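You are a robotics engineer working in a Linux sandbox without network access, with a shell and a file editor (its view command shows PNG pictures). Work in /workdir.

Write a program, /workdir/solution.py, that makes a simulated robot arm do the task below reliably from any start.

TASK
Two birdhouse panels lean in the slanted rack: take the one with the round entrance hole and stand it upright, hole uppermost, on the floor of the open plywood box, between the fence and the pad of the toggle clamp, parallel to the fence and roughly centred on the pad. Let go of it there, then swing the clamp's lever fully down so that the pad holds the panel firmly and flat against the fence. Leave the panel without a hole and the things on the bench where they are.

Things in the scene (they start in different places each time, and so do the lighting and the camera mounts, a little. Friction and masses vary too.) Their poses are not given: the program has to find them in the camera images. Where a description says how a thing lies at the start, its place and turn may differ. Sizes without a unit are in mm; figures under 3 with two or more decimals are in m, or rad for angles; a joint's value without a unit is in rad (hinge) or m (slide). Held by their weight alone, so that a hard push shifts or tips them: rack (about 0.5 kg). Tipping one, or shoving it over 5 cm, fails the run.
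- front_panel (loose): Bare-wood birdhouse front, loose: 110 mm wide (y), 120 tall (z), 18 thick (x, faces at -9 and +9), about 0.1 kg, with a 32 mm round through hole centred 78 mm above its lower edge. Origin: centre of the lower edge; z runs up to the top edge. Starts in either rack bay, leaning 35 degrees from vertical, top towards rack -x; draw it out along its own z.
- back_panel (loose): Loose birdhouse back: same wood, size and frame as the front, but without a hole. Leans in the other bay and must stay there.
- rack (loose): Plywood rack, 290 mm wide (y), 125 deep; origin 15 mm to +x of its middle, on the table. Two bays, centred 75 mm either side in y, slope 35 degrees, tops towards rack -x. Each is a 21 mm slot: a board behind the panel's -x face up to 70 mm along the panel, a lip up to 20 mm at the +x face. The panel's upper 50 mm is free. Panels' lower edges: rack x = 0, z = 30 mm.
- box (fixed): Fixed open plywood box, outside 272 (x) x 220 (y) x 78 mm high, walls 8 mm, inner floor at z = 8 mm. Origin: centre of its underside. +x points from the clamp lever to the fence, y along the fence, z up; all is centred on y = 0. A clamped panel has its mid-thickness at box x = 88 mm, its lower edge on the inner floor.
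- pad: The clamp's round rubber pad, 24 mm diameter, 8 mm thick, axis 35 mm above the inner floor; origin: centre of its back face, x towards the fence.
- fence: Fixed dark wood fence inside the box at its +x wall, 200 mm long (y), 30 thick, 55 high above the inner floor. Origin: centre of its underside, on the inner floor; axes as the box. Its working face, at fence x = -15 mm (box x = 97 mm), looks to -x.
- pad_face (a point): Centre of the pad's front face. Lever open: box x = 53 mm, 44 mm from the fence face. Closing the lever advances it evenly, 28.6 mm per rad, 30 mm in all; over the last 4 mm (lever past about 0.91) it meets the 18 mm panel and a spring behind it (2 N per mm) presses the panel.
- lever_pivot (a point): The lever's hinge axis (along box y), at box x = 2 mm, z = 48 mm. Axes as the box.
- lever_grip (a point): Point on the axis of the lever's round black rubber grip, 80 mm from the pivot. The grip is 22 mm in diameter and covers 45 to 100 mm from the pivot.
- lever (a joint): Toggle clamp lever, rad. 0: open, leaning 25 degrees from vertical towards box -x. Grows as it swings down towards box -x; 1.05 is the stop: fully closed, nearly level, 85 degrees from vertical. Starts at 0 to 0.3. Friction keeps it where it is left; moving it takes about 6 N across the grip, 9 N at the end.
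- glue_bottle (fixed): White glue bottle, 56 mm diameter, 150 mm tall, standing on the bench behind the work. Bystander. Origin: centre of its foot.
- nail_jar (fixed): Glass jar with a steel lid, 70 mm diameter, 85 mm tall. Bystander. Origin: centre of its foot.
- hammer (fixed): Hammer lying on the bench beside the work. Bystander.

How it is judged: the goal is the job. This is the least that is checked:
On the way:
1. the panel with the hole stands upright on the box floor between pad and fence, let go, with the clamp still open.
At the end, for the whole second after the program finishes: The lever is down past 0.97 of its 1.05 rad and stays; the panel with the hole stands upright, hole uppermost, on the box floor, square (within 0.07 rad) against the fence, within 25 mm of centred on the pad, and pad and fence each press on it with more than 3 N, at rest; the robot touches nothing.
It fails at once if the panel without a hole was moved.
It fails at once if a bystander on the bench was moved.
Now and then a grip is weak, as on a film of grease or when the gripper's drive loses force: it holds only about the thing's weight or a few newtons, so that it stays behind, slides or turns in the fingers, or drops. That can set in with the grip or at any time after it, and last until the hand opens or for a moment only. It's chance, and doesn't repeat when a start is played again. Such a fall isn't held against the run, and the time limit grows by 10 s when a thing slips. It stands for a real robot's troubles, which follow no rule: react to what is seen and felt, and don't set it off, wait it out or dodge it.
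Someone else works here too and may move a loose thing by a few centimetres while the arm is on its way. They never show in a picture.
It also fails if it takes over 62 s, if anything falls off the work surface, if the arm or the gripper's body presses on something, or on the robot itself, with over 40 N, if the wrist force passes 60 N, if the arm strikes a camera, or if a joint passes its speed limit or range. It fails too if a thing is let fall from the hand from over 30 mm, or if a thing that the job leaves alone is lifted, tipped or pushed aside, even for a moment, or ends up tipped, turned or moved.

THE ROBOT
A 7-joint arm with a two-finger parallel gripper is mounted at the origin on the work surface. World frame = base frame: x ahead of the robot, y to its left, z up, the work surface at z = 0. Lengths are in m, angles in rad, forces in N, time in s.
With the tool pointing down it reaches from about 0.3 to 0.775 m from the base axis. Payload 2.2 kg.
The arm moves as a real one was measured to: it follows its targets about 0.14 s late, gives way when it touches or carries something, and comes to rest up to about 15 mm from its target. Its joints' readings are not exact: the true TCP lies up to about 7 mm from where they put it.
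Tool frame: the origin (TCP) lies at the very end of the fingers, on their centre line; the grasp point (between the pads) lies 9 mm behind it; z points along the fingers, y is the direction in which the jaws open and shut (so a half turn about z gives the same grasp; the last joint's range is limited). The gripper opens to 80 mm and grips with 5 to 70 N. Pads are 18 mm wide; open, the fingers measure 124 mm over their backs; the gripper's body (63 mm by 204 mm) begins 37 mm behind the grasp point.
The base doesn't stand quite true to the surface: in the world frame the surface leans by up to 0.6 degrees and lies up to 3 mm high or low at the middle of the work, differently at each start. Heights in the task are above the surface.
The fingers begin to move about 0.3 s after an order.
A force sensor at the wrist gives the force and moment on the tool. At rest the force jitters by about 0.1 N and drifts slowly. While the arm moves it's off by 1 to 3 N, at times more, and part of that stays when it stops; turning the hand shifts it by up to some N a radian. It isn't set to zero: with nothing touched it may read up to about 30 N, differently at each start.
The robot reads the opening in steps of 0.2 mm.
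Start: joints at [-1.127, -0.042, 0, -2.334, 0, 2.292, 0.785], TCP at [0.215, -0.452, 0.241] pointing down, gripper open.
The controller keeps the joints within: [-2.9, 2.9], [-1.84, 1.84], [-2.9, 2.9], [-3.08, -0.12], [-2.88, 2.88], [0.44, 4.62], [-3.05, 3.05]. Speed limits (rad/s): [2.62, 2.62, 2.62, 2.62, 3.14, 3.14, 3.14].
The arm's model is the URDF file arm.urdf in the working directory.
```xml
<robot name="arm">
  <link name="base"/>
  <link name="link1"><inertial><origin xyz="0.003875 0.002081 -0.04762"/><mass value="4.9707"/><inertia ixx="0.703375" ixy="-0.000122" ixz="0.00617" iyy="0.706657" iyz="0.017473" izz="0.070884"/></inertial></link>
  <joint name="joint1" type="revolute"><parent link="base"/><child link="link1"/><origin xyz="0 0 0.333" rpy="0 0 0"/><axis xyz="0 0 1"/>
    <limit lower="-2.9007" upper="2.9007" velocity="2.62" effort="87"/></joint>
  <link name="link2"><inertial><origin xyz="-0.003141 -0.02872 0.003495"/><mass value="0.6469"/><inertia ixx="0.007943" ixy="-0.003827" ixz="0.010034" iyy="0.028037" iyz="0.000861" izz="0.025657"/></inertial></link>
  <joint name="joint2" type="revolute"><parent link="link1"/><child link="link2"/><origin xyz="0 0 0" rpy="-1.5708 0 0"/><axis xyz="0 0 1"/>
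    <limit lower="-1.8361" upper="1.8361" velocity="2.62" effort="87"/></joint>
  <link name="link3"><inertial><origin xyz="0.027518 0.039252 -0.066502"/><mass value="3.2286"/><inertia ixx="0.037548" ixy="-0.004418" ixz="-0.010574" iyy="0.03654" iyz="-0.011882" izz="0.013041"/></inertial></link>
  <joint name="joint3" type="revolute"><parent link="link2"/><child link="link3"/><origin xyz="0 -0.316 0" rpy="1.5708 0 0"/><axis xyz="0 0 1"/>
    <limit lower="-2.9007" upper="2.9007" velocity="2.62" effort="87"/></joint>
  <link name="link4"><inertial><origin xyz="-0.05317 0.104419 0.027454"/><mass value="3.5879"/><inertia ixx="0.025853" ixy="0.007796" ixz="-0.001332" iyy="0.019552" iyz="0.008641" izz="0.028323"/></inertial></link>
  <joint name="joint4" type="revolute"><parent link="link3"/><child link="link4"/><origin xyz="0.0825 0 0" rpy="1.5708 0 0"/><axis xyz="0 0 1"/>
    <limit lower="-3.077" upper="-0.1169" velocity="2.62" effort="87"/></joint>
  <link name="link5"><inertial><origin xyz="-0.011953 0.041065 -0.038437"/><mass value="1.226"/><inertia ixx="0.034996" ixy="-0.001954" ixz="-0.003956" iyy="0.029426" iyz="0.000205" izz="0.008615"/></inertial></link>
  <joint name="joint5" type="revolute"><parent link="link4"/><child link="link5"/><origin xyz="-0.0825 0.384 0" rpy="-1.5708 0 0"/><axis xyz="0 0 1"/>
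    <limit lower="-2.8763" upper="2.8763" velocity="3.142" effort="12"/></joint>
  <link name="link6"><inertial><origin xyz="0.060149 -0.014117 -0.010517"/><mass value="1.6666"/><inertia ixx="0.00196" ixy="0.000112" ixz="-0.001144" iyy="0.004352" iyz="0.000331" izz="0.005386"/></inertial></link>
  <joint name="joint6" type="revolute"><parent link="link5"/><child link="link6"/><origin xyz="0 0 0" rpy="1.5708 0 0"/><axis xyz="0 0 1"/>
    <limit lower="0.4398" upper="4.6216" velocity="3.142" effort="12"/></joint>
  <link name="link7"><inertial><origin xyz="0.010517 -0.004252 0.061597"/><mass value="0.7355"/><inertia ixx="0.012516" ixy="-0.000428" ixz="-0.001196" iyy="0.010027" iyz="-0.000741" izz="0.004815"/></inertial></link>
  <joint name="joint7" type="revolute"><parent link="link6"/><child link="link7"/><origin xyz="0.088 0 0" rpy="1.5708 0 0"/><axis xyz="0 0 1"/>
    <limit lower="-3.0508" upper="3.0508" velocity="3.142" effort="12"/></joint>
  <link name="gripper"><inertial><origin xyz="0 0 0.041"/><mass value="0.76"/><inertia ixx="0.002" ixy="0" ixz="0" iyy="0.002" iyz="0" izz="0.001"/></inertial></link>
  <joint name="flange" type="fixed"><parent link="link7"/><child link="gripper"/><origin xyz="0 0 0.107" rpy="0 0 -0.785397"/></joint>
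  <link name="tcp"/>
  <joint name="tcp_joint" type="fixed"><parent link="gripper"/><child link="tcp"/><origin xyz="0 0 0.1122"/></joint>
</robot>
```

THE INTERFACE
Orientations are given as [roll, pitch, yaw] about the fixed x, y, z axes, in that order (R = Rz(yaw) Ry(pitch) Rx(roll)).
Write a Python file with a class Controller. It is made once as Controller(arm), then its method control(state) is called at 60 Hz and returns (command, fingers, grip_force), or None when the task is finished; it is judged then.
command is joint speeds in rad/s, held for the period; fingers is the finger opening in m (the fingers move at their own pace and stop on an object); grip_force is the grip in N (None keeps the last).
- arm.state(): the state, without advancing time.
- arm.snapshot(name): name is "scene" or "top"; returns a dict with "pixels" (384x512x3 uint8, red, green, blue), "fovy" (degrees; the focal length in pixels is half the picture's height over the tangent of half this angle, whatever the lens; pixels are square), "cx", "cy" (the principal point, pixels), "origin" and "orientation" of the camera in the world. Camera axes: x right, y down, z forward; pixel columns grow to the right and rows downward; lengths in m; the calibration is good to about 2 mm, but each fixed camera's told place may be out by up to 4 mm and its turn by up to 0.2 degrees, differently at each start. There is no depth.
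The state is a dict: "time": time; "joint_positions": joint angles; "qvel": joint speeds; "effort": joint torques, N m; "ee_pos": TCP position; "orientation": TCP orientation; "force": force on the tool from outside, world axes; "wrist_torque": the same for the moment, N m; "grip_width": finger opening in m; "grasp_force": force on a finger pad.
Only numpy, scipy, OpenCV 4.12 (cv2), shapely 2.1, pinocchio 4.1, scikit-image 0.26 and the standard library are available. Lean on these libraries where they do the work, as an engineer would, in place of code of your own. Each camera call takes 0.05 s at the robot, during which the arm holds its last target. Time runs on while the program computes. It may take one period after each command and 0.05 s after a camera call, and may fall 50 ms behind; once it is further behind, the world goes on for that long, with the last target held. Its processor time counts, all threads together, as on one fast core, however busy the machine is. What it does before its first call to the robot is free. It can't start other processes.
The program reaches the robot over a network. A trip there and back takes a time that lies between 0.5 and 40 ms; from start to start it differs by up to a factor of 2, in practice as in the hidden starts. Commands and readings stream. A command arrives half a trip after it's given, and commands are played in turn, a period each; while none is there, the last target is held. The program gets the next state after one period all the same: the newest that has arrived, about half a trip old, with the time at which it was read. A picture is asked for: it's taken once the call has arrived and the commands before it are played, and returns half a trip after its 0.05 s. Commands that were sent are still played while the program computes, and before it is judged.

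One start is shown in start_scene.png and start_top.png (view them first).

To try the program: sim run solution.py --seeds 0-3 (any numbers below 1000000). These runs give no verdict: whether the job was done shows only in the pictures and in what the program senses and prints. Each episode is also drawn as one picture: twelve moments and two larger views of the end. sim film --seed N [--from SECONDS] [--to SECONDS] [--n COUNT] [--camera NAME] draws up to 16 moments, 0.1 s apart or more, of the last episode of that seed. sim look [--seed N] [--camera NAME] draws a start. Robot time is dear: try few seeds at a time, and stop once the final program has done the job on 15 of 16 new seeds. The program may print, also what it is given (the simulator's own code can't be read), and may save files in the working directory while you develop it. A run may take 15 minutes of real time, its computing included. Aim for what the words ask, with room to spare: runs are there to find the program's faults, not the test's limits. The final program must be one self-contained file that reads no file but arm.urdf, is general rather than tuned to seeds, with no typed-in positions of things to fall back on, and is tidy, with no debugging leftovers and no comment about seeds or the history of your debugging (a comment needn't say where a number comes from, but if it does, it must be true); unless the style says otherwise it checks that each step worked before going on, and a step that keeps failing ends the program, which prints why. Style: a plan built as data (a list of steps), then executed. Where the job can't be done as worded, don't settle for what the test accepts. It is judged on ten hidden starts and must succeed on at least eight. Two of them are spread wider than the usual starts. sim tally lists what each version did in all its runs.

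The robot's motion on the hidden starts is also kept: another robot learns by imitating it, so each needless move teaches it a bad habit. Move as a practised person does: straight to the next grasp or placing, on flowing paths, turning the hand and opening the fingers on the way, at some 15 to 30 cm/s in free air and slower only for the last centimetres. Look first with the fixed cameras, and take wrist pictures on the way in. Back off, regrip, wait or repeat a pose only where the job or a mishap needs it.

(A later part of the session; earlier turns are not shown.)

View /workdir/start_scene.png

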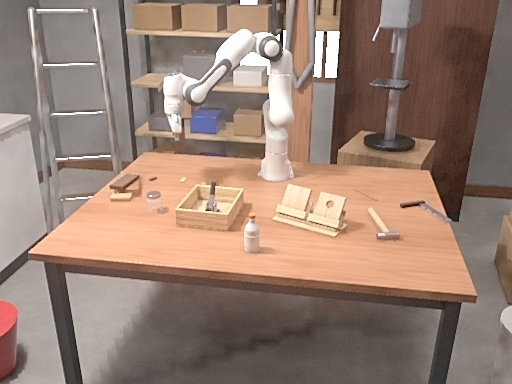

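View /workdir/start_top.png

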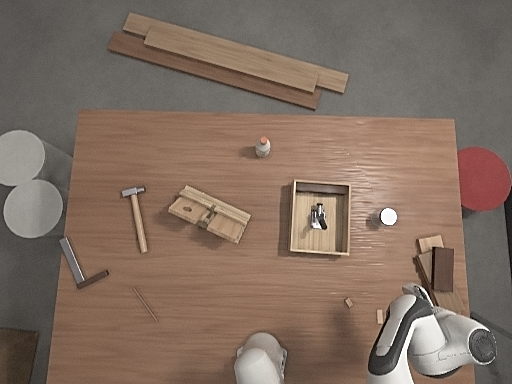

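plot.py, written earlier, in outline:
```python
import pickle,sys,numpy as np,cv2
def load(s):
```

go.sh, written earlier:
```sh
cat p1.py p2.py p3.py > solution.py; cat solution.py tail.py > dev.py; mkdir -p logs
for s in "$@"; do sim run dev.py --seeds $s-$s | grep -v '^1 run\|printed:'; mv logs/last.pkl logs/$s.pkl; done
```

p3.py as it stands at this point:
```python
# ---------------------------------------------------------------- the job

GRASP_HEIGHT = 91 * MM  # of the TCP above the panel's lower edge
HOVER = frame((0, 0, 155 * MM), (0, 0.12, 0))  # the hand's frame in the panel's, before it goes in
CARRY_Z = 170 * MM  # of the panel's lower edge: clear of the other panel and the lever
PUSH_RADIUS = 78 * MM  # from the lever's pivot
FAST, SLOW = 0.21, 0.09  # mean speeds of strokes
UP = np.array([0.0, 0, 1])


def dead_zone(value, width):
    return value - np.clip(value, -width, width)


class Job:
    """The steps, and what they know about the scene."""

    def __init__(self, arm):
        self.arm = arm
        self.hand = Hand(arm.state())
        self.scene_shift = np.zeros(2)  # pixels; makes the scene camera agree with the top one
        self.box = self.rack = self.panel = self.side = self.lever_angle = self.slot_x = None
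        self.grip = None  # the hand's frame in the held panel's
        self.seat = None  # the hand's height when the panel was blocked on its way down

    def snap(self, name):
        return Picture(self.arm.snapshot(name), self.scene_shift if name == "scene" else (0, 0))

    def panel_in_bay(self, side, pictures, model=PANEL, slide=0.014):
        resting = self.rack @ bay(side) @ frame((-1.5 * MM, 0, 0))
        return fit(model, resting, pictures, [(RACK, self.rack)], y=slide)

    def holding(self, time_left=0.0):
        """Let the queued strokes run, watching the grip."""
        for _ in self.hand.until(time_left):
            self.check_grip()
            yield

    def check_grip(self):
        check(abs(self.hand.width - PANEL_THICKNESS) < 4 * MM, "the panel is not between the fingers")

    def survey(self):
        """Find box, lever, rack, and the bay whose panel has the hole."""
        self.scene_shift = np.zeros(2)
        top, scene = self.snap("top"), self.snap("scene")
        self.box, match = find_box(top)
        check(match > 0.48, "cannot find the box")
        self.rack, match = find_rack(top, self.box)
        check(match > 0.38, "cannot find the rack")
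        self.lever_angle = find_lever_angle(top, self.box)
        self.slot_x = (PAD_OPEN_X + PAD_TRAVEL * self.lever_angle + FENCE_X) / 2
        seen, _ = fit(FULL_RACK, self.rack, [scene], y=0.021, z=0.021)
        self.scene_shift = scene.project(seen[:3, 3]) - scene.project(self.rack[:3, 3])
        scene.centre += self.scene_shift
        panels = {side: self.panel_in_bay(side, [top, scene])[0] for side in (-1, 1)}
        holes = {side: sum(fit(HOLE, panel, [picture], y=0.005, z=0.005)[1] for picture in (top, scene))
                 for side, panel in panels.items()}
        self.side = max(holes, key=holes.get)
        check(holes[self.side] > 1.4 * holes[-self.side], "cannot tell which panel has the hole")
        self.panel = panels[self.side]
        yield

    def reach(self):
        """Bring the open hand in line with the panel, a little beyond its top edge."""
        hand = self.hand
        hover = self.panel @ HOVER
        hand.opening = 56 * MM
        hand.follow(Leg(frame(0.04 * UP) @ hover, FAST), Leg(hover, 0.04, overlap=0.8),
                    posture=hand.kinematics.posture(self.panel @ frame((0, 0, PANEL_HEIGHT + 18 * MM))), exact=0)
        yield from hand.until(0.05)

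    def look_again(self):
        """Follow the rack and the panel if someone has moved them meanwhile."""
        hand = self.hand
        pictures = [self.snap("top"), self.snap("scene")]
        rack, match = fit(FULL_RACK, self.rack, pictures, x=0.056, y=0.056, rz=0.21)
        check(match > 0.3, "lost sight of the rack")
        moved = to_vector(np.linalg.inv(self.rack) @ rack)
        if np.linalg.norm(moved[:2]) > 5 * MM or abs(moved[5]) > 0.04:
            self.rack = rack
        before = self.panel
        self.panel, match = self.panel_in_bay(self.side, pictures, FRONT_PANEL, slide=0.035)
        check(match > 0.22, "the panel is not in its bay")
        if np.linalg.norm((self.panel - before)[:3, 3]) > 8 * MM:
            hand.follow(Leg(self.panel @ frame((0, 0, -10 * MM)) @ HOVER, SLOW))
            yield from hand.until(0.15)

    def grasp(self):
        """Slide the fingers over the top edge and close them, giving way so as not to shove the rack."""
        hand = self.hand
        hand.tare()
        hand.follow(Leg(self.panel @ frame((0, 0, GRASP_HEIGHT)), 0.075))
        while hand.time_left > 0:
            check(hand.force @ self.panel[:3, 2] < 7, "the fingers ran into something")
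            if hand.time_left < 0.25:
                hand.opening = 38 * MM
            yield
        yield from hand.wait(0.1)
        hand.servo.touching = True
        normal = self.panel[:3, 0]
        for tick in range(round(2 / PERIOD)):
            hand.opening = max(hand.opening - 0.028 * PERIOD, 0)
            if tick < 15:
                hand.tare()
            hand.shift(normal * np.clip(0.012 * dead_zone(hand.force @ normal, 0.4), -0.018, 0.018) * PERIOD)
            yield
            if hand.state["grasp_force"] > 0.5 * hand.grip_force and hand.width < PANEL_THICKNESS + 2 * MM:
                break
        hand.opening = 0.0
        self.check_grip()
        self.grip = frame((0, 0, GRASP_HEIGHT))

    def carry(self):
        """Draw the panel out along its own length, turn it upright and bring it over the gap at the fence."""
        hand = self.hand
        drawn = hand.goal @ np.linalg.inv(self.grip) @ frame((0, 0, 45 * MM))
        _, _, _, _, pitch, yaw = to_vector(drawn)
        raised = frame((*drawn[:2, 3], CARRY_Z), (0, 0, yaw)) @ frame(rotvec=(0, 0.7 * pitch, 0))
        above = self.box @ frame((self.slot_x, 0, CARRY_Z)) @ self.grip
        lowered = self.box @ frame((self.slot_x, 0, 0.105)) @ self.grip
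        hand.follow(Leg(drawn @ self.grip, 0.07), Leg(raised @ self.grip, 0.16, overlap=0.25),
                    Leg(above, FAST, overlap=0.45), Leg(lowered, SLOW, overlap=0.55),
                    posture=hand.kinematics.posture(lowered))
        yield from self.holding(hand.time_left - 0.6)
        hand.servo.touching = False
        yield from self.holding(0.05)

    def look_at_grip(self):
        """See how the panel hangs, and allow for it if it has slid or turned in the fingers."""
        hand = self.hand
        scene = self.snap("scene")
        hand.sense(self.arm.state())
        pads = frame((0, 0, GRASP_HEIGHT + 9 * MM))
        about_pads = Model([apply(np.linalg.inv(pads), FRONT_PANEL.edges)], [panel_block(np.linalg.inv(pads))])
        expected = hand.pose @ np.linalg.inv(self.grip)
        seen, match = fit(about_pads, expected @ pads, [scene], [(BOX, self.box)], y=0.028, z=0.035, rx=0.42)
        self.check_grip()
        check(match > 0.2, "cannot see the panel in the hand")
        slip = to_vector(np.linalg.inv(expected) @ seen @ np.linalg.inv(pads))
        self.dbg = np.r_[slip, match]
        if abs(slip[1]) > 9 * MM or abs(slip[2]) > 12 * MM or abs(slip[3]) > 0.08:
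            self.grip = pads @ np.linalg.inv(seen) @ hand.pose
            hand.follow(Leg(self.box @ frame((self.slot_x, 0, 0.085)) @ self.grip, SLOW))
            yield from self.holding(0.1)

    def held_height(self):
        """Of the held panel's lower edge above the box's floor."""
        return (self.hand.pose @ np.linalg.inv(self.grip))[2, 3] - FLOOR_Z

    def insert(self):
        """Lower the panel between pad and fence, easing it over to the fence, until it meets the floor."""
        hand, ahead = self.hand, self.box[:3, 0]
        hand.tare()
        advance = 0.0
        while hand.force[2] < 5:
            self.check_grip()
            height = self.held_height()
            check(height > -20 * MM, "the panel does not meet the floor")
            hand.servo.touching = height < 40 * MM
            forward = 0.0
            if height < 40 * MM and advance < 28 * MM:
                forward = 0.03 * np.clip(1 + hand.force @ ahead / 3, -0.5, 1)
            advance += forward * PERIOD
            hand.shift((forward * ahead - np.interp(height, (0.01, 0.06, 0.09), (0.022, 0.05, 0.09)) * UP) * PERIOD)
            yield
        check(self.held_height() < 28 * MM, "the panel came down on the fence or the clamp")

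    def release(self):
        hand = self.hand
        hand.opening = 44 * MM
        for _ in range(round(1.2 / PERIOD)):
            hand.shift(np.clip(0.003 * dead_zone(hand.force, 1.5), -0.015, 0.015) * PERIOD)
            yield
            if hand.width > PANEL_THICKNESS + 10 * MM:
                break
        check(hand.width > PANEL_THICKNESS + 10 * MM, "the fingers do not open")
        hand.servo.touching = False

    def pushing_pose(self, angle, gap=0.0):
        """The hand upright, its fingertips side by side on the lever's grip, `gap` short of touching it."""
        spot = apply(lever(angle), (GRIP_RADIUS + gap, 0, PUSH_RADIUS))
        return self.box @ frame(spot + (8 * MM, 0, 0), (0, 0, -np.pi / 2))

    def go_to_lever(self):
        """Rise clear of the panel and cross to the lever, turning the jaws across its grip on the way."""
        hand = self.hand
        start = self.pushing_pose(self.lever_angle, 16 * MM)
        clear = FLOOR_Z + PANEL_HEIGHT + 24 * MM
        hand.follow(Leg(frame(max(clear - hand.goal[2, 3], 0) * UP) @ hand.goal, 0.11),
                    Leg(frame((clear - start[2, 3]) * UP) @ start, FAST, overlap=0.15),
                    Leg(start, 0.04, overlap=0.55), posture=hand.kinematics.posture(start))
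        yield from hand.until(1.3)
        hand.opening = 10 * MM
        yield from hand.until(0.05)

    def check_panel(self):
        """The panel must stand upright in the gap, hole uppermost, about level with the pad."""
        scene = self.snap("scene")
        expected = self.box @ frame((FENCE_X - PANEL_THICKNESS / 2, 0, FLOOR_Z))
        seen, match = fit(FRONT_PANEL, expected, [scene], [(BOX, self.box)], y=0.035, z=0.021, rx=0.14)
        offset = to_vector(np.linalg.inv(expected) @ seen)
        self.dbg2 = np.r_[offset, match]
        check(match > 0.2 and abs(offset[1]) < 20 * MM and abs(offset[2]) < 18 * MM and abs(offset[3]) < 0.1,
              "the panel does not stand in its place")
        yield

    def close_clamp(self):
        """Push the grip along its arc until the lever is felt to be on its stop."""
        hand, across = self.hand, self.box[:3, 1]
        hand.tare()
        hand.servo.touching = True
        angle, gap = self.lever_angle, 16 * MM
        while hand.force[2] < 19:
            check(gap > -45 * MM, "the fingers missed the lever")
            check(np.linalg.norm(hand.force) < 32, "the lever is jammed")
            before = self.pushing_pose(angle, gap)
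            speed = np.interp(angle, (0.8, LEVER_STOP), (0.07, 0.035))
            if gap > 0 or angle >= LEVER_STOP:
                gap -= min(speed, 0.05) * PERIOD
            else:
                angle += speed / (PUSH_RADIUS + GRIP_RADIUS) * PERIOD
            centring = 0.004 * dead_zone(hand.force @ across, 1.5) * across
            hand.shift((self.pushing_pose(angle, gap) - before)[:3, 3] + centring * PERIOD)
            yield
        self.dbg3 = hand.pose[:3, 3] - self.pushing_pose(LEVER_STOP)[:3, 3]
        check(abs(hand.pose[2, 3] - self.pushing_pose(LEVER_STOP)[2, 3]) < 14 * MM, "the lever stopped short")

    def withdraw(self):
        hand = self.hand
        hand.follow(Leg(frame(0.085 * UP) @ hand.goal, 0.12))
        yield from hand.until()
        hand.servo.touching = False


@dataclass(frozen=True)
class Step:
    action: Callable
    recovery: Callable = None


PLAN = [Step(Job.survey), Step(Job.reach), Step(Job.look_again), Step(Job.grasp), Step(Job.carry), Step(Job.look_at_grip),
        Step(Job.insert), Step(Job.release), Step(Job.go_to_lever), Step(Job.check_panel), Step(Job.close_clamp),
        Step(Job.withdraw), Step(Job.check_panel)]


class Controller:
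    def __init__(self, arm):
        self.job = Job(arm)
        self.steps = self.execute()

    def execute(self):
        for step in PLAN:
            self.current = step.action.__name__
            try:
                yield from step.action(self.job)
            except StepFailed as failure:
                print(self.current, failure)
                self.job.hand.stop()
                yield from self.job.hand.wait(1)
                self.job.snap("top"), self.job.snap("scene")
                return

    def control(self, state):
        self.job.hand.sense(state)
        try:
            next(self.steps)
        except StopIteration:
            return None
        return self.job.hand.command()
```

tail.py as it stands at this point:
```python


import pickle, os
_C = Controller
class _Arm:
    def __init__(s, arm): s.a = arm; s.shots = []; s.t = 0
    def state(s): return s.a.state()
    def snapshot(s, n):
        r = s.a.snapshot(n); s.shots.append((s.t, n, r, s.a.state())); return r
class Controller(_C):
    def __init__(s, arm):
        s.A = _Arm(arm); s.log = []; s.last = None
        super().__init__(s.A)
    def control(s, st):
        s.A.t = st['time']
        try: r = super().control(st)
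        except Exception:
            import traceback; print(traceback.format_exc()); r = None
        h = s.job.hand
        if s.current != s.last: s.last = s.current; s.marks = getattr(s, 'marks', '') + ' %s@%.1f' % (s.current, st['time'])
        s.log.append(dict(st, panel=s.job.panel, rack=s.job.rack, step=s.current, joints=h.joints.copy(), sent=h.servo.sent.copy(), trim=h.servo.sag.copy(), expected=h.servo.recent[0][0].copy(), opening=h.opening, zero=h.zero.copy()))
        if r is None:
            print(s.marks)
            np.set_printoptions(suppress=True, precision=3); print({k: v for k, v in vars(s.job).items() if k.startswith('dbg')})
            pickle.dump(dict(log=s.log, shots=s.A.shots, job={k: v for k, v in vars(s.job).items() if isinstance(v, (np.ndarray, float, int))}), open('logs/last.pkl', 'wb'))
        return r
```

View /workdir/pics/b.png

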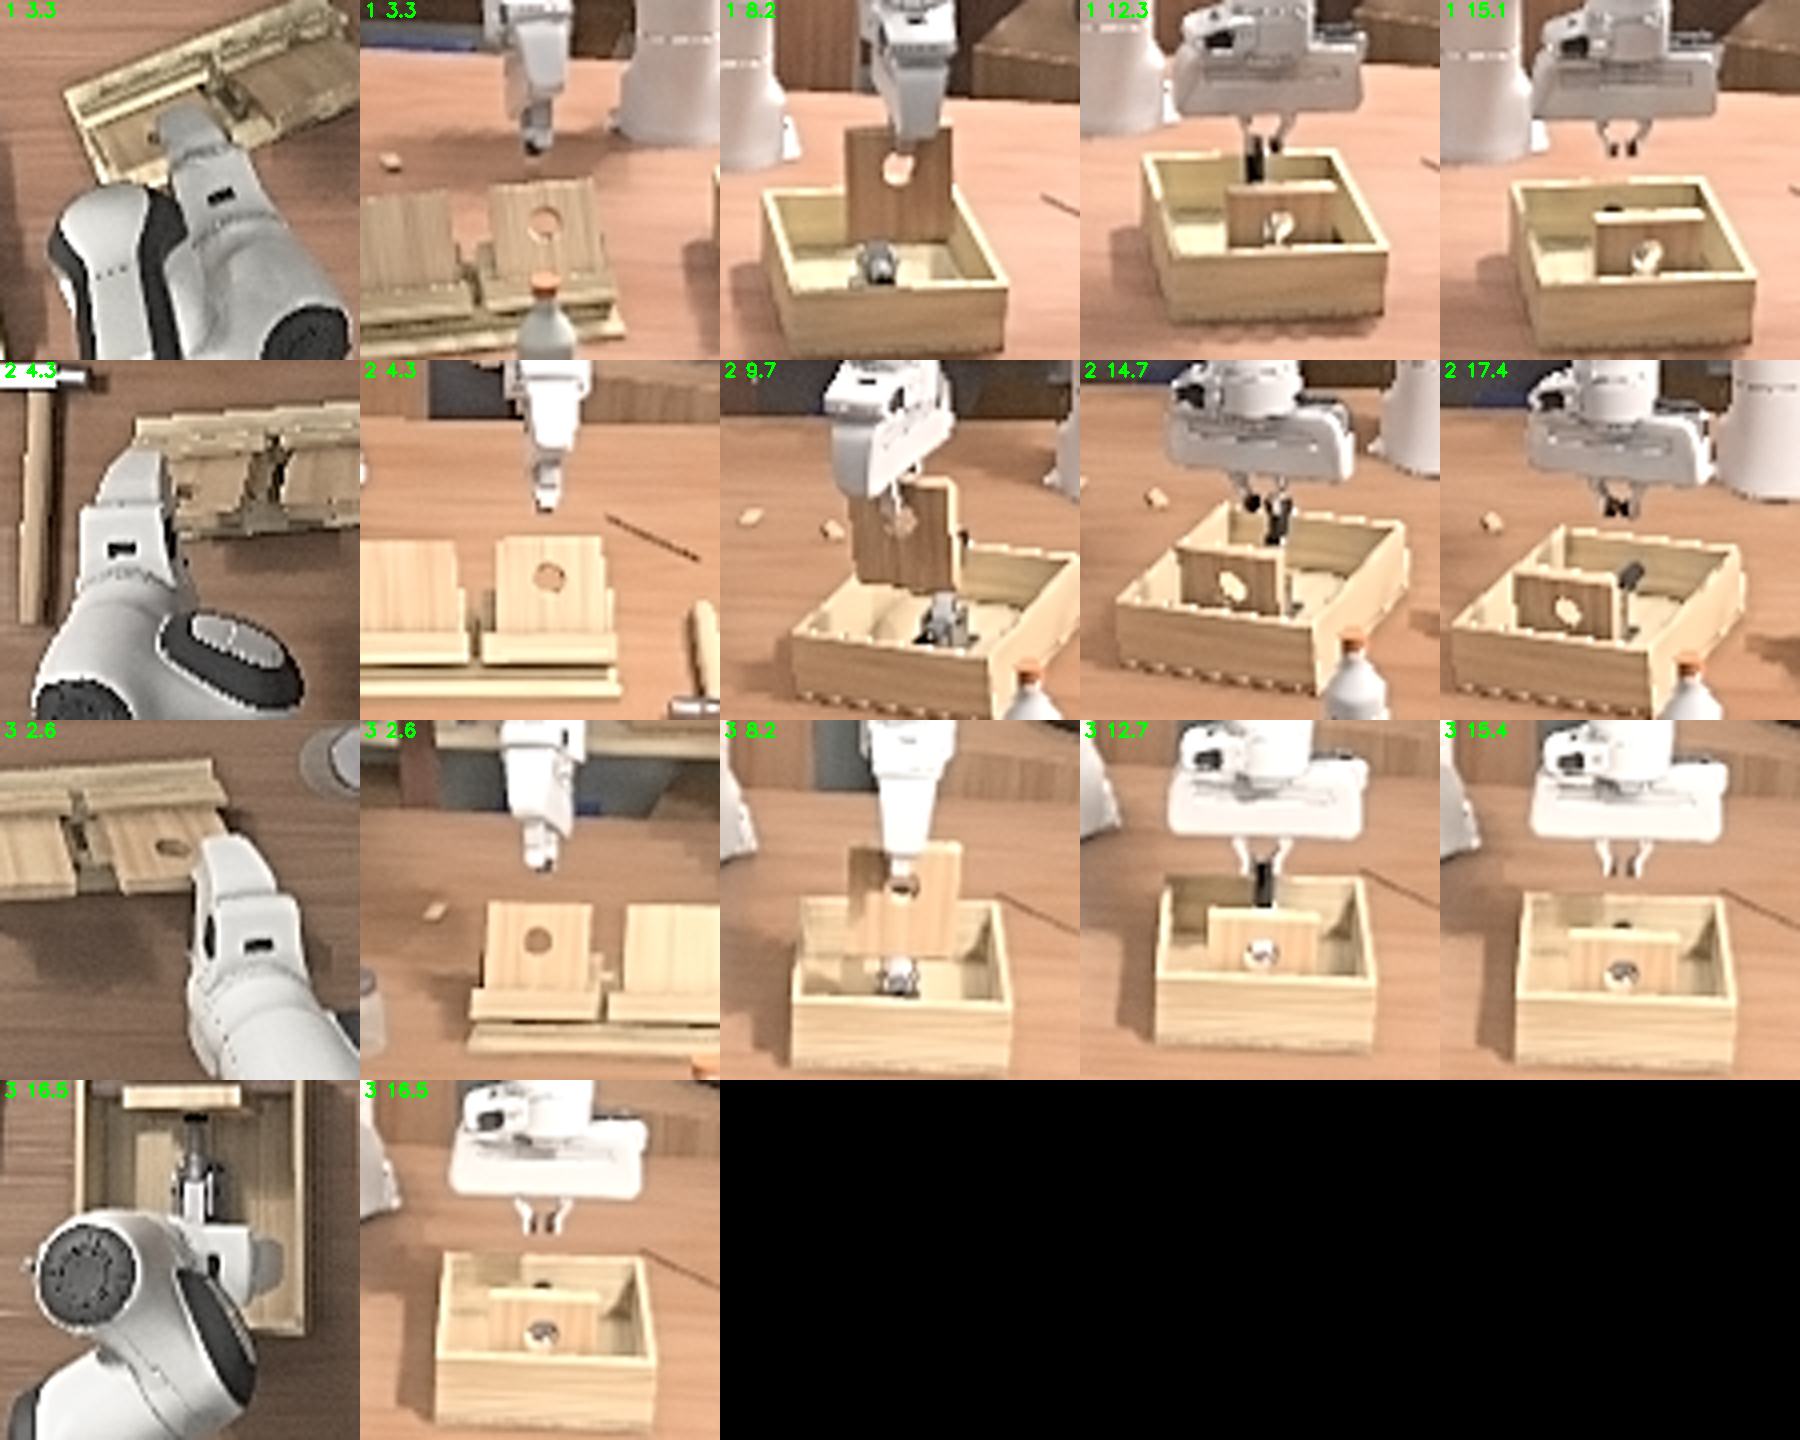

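```bash
cd /workdir; python3 plot.py 1 3 12
```

View /workdir/pics/a.png

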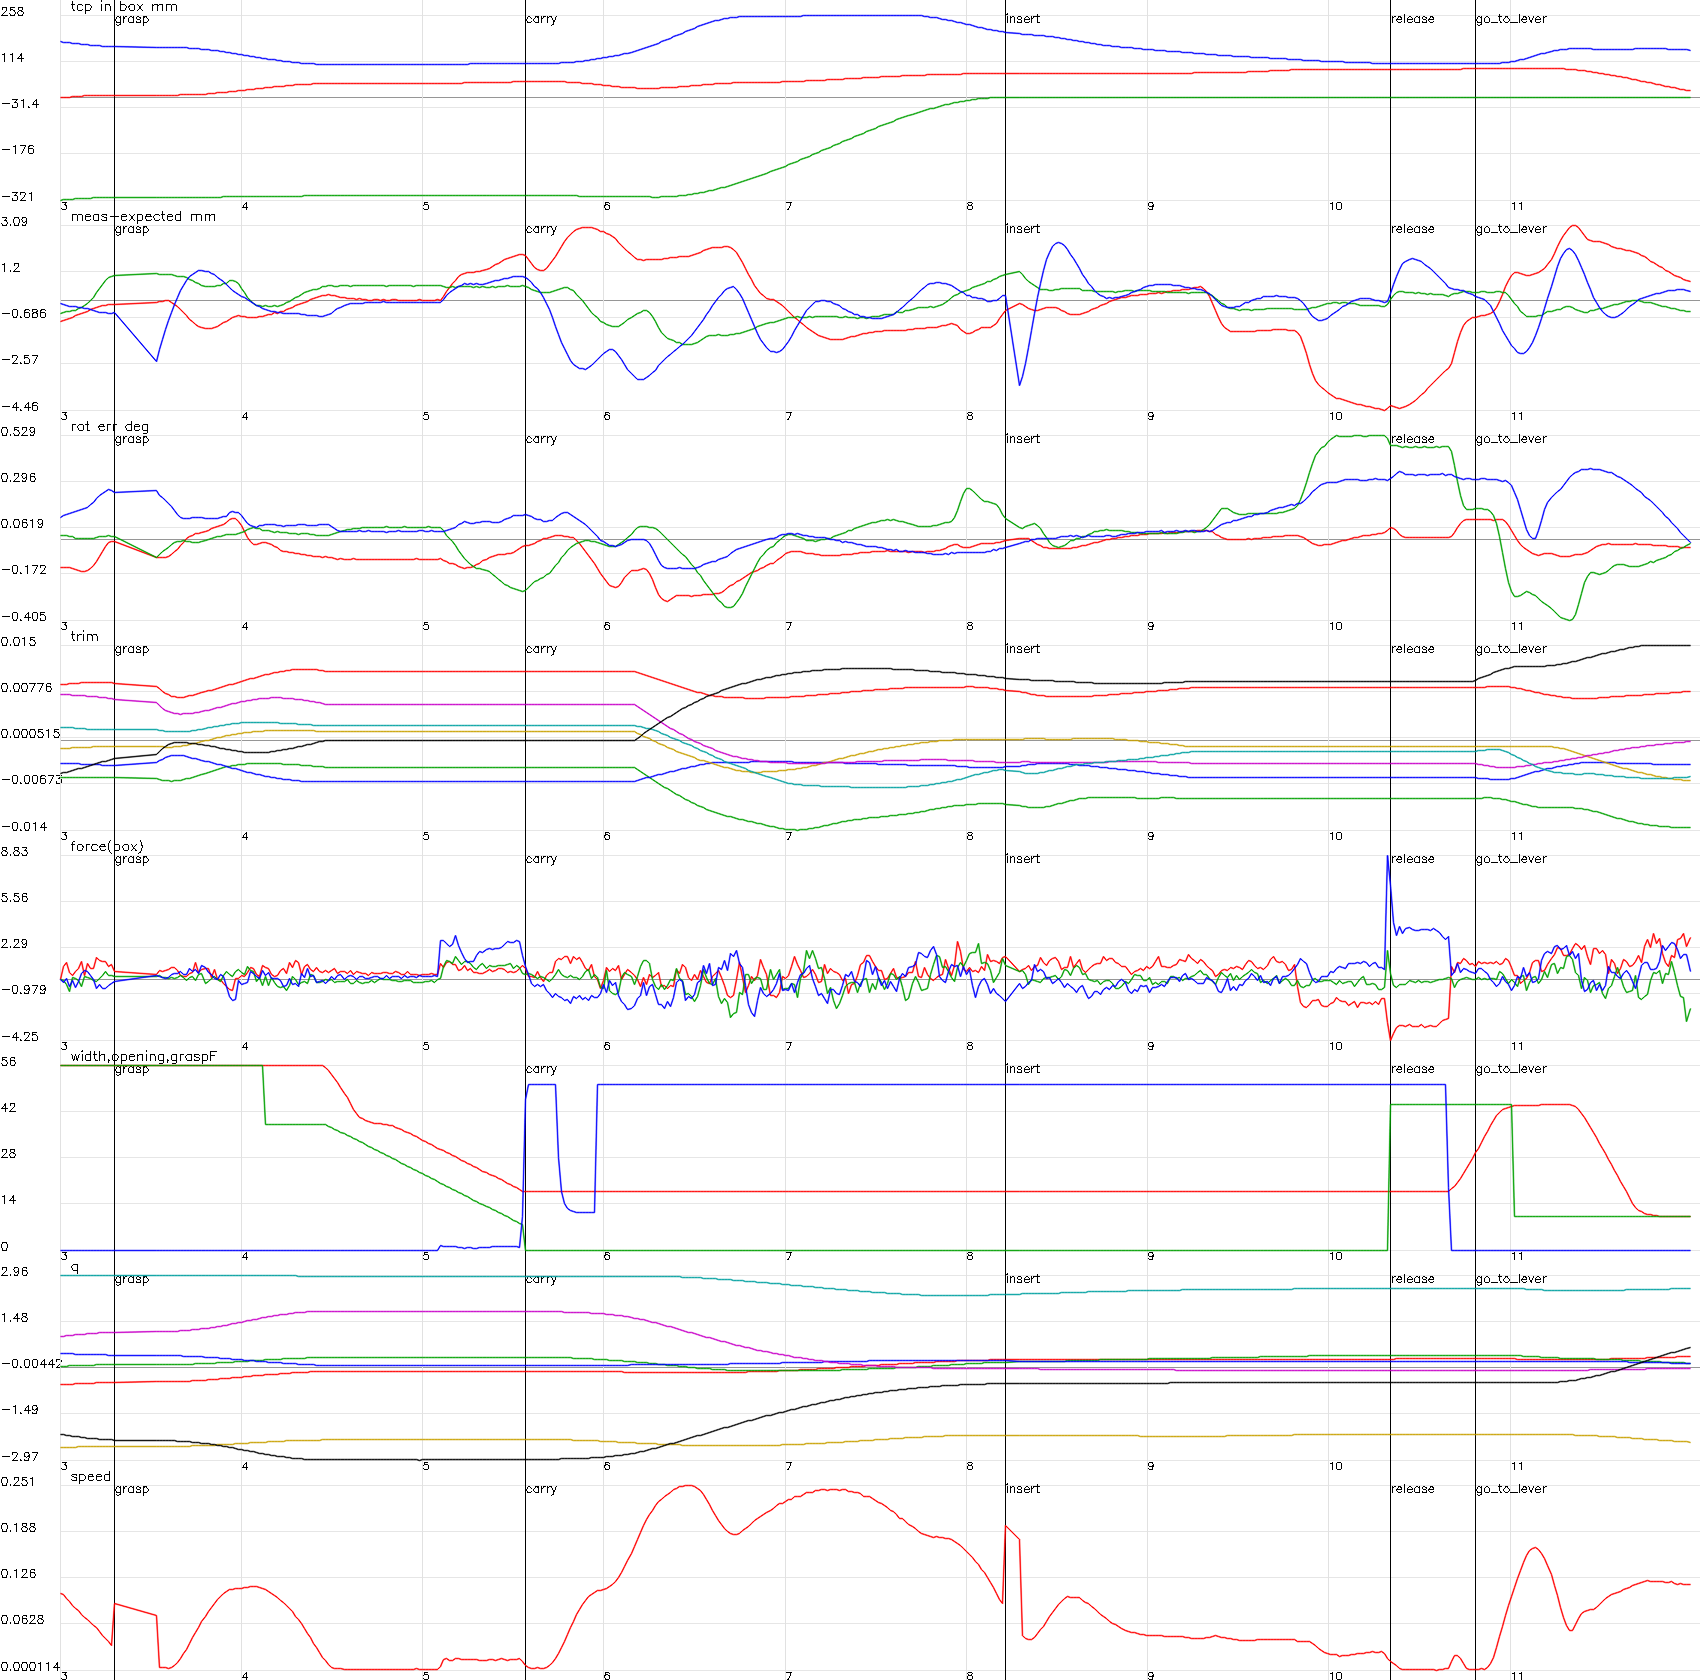

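```bash
cd /workdir; python3 - <<'E'
s=open('p3.py').read()
s=s.replace("y=0.035, z=0.021, rx=0.14)","y=0.0175, z=0.014, rx=0.07)").replace("abs(slip[3]) > 0.08","abs(slip[3]) > 0.05")
s=s.replace("        if np.linalg.norm(moved[:2])","        self.dbg0 = np.r_[moved[[0, 1, 5]], match]\n        if np.linalg.norm(moved[:2])").replace('''        check(match > 0.22, "the panel is''','''        self.dbg1 = np.r_[(np.linalg.inv(before) @ self.panel)[:3, 3], match]
        check(match > 0.22, "the panel is''')
open('p3.py','w').write(s)
s=open('tail.py').read()
s=s.replace("            print(s.marks)\n","""            print(s.marks)
            w = [(l['time'], l['grasp_force']) for l in s.log if l['step'] in ('carry', 'insert') and l['grasp_force'] < 35]
            if len(w) > 2: print('WEAK %.2f..%.2f min %.1f' % (w[0][0], w[-1][0], min(x[1] for x in w)))
""").replace("print({k: v for k, v in vars(s.job).items() if k.startswith('dbg')})","print(*[k + str(v) for k, v in sorted(vars(s.job).items()) if k.startswith('dbg')])")
open('tail.py','w').write(s)
s=open('go.sh').read().replace("printed:'","printed:' | sed 's/  peaks.*limit)://; s/^seed.*drawn, picture: .workdir./    /; s/, [0-9.]* s of it.*/)/'");open('go.sh','w').write(s)
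E
bash go.sh 4 5 6 7 8 9 10 11 12 13 14 15; sim tally | tail -2
```

```text
seed 4: ran (17.96 s)
 {'wrist_N': 19.17, 'joint_speed': 0.54}
     survey@0.0 reach@0.3 grasp@3.9 carry@6.2 insert@9.0 release@11.6 go_to_lever@12.1 check_panel@13.8 close_clamp@13.9 withdraw@15.8 check_panel@16.6
    WEAK 6.38..11.60 min 21.9
    dbg[-0.    -0.005  0.    -0.     0.     0.     0.539] dbg0[ 0.   -0.    0.    0.48] dbg1[ 0.    -0.004  0.     0.419] dbg2[ 0.    -0.007 -0.003 -0.057  0.     0.     0.546] dbg3[ 0.005 -0.002  0.003]
    pics/film_29_4.png
seed 5: ran (15.98 s)
 {'wrist_N': 20.78, 'joint_speed': 0.58}
     survey@0.0 reach@0.3 grasp@2.1 carry@4.4 insert@7.6 release@9.8 go_to_lever@10.2 check_panel@11.9 close_clamp@11.9 withdraw@13.9 check_panel@14.6
    dbg[-0.    -0.001  0.     0.002 -0.     0.     0.616] dbg0[ 0.    -0.     0.     0.511] dbg1[0.    0.001 0.    0.387] dbg2[0.    0.    0.005 0.    0.    0.    0.706] dbg3[ 0.001  0.002 -0.001]
    pics/film_30_5.png
seed 6: ran (17.79 s)
 {'wrist_N': 21.96, 'joint_speed': 0.56}
     survey@0.0 reach@0.3 grasp@4.1 carry@6.4 insert@9.2 release@11.6 go_to_lever@12.1 check_panel@13.8 close_clamp@13.9 withdraw@15.7 check_panel@16.4
    dbg[ 0.    -0.002 -0.004 -0.     0.     0.     0.506] dbg0[-0.001 -0.    -0.013  0.428] dbg1[-0.    -0.002  0.     0.413] dbg2[ 0.     0.002 -0.     0.07  -0.     0.     0.511] dbg3[0.004 0.001 0.002]
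    pics/film_31_6.png
seed 7: ran (16.43 s)
 {'wrist_N': 20.63, 'joint_speed': 0.61}
     survey@0.0 reach@0.3 grasp@2.5 carry@4.8 insert@8.6 release@10.4 go_to_lever@10.9 check_panel@12.3 close_clamp@12.4 withdraw@14.3 check_panel@15.0
    WEAK 7.05..7.13 min 7.4
    dbg[-0.     0.003 -0.004  0.02   0.     0.     0.426] dbg0[0.    0.    0.    0.532] dbg1[ 0.    -0.001  0.     0.565] dbg2[ 0.     0.     0.001 -0.035  0.     0.     0.349] dbg3[0.002 0.    0.001]
    pics/film_32_7.png
seed 8: ran (17.25 s)
 {'wrist_N': 20.41, 'joint_speed': 0.56}
     survey@0.0 reach@0.3 grasp@3.3 carry@5.5 look_at_grip@8.6 insert@8.9 release@10.9 go_to_lever@11.4 check_panel@13.1 close_clamp@13.1 withdraw@15.1 check_panel@15.9
    dbg[-0.    -0.009  0.004 -0.055  0.     0.     0.523] dbg0[0.    0.    0.    0.544] dbg1[0.    0.    0.    0.486] dbg2[ 0.     0.002 -0.     0.035 -0.     0.     0.653] dbg3[ 0.004  0.    -0.001]
    pics/film_33_8.png
seed 9: ran (17.17 s)
 {'wrist_N': 19.59, 'joint_speed': 0.59}
     survey@0.0 reach@0.3 grasp@2.5 carry@4.8 insert@8.3 release@10.9 go_to_lever@11.4 check_panel@13.0 close_clamp@13.1 withdraw@15.1 check_panel@15.8
    dbg[-0.     0.001  0.004  0.035  0.     0.     0.585] dbg0[0.    0.001 0.    0.53 ] dbg1[-0.     0.001  0.     0.417] dbg2[ 0.    -0.002  0.     0.    -0.     0.     0.7  ] dbg3[-0.002  0.    -0.002]
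    pics/film_34_9.png
seed 10: ran (17.79 s)
 {'wrist_N': 19.45, 'joint_speed': 0.57}
     survey@0.0 reach@0.3 grasp@3.7 carry@6.0 insert@9.0 release@11.6 go_to_lever@12.1 check_panel@13.8 close_clamp@13.9 withdraw@15.7 check_panel@16.4
    dbg[-0.    -0.007  0.003  0.     0.     0.     0.532] dbg0[ 0.     0.    -0.013  0.456] dbg1[ 0.    -0.     0.     0.387] dbg2[ 0.    -0.006 -0.005  0.048  0.     0.     0.56 ] dbg3[0.003 0.    0.   ]
    pics/film_35_10.png
seed 11: ran (19.03 s)
 {'wrist_N': 23.46, 'joint_speed': 0.58}
     survey@0.0 reach@0.3 grasp@4.6 carry@6.8 insert@10.5 release@12.8 go_to_lever@13.3 check_panel@14.9 close_clamp@15.0 withdraw@16.9 check_panel@17.6
    dbg[-0.    -0.005  0.004 -0.02   0.     0.     0.559] dbg0[-0.     0.    -0.005  0.521] dbg1[0.    0.001 0.    0.385] dbg2[ 0.    -0.005  0.001 -0.026 -0.     0.     0.663] dbg3[ 0.001  0.001 -0.004]
    pics/film_36_11.png
seed 12: ran (17.31 s)
 {'wrist_N': 23.22, 'joint_speed': 0.62}
     survey@0.0 reach@0.3 grasp@2.4 carry@4.7 insert@8.4 release@10.9 go_to_lever@11.3 check_panel@13.0 close_clamp@13.1 withdraw@15.2 check_panel@15.9
    dbg[-0.    -0.003 -0.009 -0.002  0.     0.     0.439] dbg0[0.    0.    0.    0.547] dbg1[0.  0.  0.  0.5] dbg2[ 0.    -0.003 -0.006 -0.004 -0.     0.     0.439] dbg3[-0.003  0.    -0.004]
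    pics/film_37_12.png
seed 13: ran (16.09 s)
 {'wrist_N': 18.89, 'joint_speed': 0.63}
     survey@0.0 reach@0.3 grasp@2.2 carry@4.6 insert@7.4 release@9.8 go_to_lever@10.3 check_panel@11.8 close_clamp@11.9 withdraw@14.0 check_panel@14.7
    dbg[ 0.    -0.005  0.    -0.     0.     0.     0.602] dbg0[0.    0.    0.    0.488] dbg1[ 0.     0.    -0.     0.373] dbg2[ 0.     0.    -0.001  0.     0.     0.     0.681] dbg3[ 0.     0.    -0.001]
    pics/film_38_13.png
seed 14: ran (16.31 s)
 {'wrist_N': 20.46, 'joint_speed': 0.6}
     survey@0.0 reach@0.3 grasp@2.5 carry@4.7 insert@7.7 release@10.1 go_to_lever@10.5 check_panel@12.0 close_clamp@12.1 withdraw@14.2 check_panel@14.9
    dbg[ 0.     0.001 -0.007  0.026  0.     0.     0.351] dbg0[0.    0.    0.    0.542] dbg1[0.    0.    0.    0.623] dbg2[ 0.     0.001 -0.001 -0.009  0.     0.     0.426] dbg3[ 0.001 -0.    -0.003]
    pics/film_39_14.png
seed 15: ran (18.34 s)
 {'wrist_N': 20.68, 'joint_speed': 0.58}
     survey@0.0 reach@0.3 grasp@4.0 carry@6.2 look_at_grip@9.5 insert@9.8 release@12.0 go_to_lever@12.4 check_panel@14.2 close_clamp@14.3 withdraw@16.2 check_panel@16.9
    dbg[-0.     0.     0.004 -0.07   0.     0.     0.456] dbg0[0.    0.    0.    0.525] dbg1[-0.     0.     0.     0.566] dbg2[ 0.    -0.002 -0.004  0.01  -0.     0.     0.577] dbg3[-0.001  0.001 -0.006]
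    pics/film_40_15.png
version 5, dev.py: 12 runs, on seeds 4-15; peak wrist force 24 N, highest fall 0 mm, largest shift of a thing to be left alone 0 mm
The program as it stands hasn't run.
```

```bash
cd /workdir; cat > t9.py <<'E'
from plot import *
np.set_printoptions(suppress=True,precision=1,linewidth=200)
for s,a,b in((1,5.5,6.1),(4,6.2,7.2),(7,6.9,7.3)):
    D,A=load(s);m=(A['time']>a)&(A['time']<b);print(s,A['grasp_force'][m],np.unique(A['grip_width'][m])*1e3)
D,A=load(4);print(A['grasp_force'][(A['time']>7)&(A['time']<12)][::10])
for s in range(1,16):
    D,A=load(s);J=D['job'];st=A['step'];Bi=np.linalg.inv(J['box'])
    i=np.flatnonzero(st=='carry')[0];k=np.flatnonzero(st=='release')[-1]
    g=apply(np.linalg.inv(J['panel']),A['ee_pos'][i])*1e3;p=apply(Bi,A['ee_pos'][np.flatnonzero(st=='release')[15]])*1e3-(88,0,99)
    ins=st=='insert';f=(A['force']-A['zero'])@J['box'][:3,:3];c=st=='close_clamp'
    print(s,'grasp dx %.1f'%g[0],'place',p,'Fx end %.1f'%f[ins][-12:-4,0].mean(),'Fz max before floor %.1f'%f[ins][:-4,2].max(),'lever Fz %.1f Fy %.1f'%(f[c][:-6,2].max(),abs(f[c][:-6,1]).max()),'lev %.2f'%J['lever_angle'],'w %.1f'%(A['grip_width'][c].max()*1e3))
import glob
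ims=[]
for s in range(4,16):
    im=cv2.imread(glob.glob(f'pics/film_*_{s}.png')[0]);D,A=load(s);B=D['job']['box'];sh={n:r for T,n,r,st in D['shots']};o=[]
    for n,x0 in(('top',0),('scene',600)):
        u=(Picture(sh[n]).project(apply(B,(.03,0,.07)))*600/512).astype(int)+(x0,675);o.append(cv2.resize(im[u[1]-45:u[1]+45,u[0]-45:u[0]+45],None,fx=3.3,fy=3.3,interpolation=cv2.INTER_CUBIC))
    ims.append(np.hstack(o))
cv2.imwrite('pics/b.png',np.vstack([np.hstack(ims[i:i+3]) for i in range(0,12,3)]))
E
python3 t9.py
```

View /workdir/pics/b.png

```text
1 [ 0.9  0.9 10.  45.7 50.  50.  50.  50.  50.  50.  50.  50.  50.  50.  28.1 17.7 14.1 12.6 11.9 11.6 11.5 11.4 11.4 11.3 11.3 11.3 11.3 50.1 50.  50.  50.  50.  50.  50.  50. ] [17.6 17.8 18.3 18.8]
4 [50.  50.  50.  50.  50.  50.  50.  50.  50.  50.  32.8 26.7 24.1 22.9 22.4 22.1 22.  21.9 21.9 21.9 21.9 21.9 21.9 21.9 21.9 21.9 21.9 21.9 21.9 21.9 21.9 21.9 21.9 21.9 21.9 21.9 21.9 21.9 21.9
 21.9 21.9 21.9 21.9 21.9 21.9 21.9 21.9 21.9 21.9 21.9 21.9 21.9 21.9 21.9 21.9 21.9 21.9 21.9 21.9 21.9] [17.6 17.8]
7 [49.9 49.9 49.9 49.9 49.9 49.9 49.9 50.  28.1 15.8 10.5  8.6  7.8  7.4 50.  50.  50.  50.  50.  50.  50.  50.  50. ] [17.6 17.8 18.1]
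[21.9 21.9 21.9 21.9 21.9 21.9 21.9 21.9 21.9 21.9 21.9 21.9 21.9 21.9 21.9 21.9 21.9 21.9 21.9 21.9 21.9 21.9 21.9 21.9 21.9 21.9 21.9 21.9 50.1 50. ]
1 grasp dx 6.6 place [0.2 0.4 6.8] Fx end -2.9 Fz max before floor 2.3 lever Fz 8.3 Fy 2.6 lev 0.09 w 10.1
2 grasp dx 0.3 place [-3.5 -0.5 -6.2] Fx end -3.9 Fz max before floor 2.0 lever Fz 9.4 Fy 1.3 lev 0.15 w 10.1
3 grasp dx -0.2 place [-5.   0.5  4.3] Fx end -3.4 Fz max before floor 2.0 lever Fz 9.2 Fy 1.8 lev 0.27 w 9.9
4 grasp dx 1.7 place [ 2.8 -0.6 -1.5] Fx end -3.1 Fz max before floor 3.9 lever Fz 7.4 Fy 1.6 lev 0.09 w 10.1
5 grasp dx -0.1 place [-2.7  0.6  6.3] Fx end -2.7 Fz max before floor 2.3 lever Fz 9.1 Fy 2.5 lev 0.21 w 10.1
6 grasp dx 2.9 place [ 1.6 -0.8  1.1] Fx end -2.9 Fz max before floor 1.9 lever Fz 7.8 Fy 2.1 lev 0.21 w 10.1
7 grasp dx 3.2 place [-1.5  0.2 13.2] Fx end -3.2 Fz max before floor 1.6 lever Fz 8.7 Fy 3.1 lev 0.15 w 10.1
8 grasp dx 0.7 place [1.4 4.2 0.2] Fx end -3.5 Fz max before floor 6.4 lever Fz 8.8 Fy 2.1 lev 0.09 w 10.1
9 grasp dx 0.3 place [-7.3  1.4 -2.9] Fx end -3.4 Fz max before floor 2.0 lever Fz 9.8 Fy 2.0 lev 0.21 w 10.1
10 grasp dx 2.2 place [ 1.4 -1.4 -3.4] Fx end -3.3 Fz max before floor 2.6 lever Fz 7.7 Fy 2.0 lev 0.24 w 10.1
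11 grasp dx 1.4 place [ 3.4 -0.2  2.8] Fx end -2.6 Fz max before floor 1.6 lever Fz 7.6 Fy 1.7 lev 0.21 w 10.1
12 grasp dx 0.5 place [-6.   0.6 -0.4] Fx end -3.0 Fz max before floor 1.6 lever Fz 9.5 Fy 2.9 lev 0.12 w 10.1
13 grasp dx 2.2 place [-5.   1.9  0.1] Fx end -2.1 Fz max before floor 1.5 lever Fz 9.6 Fy 1.6 lev 0.12 w 10.1
14 grasp dx 4.2 place [-0.   1.1  2.3] Fx end -3.6 Fz max before floor 2.4 lever Fz 8.1 Fy 1.6 lev 0.12 w 10.1
15 grasp dx 2.6 place [ 0.4 -6.5 -1.2] Fx end -3.7 Fz max before floor 5.5 lever Fz 9.0 Fy 2.3 lev 0.27 w 10.1
```

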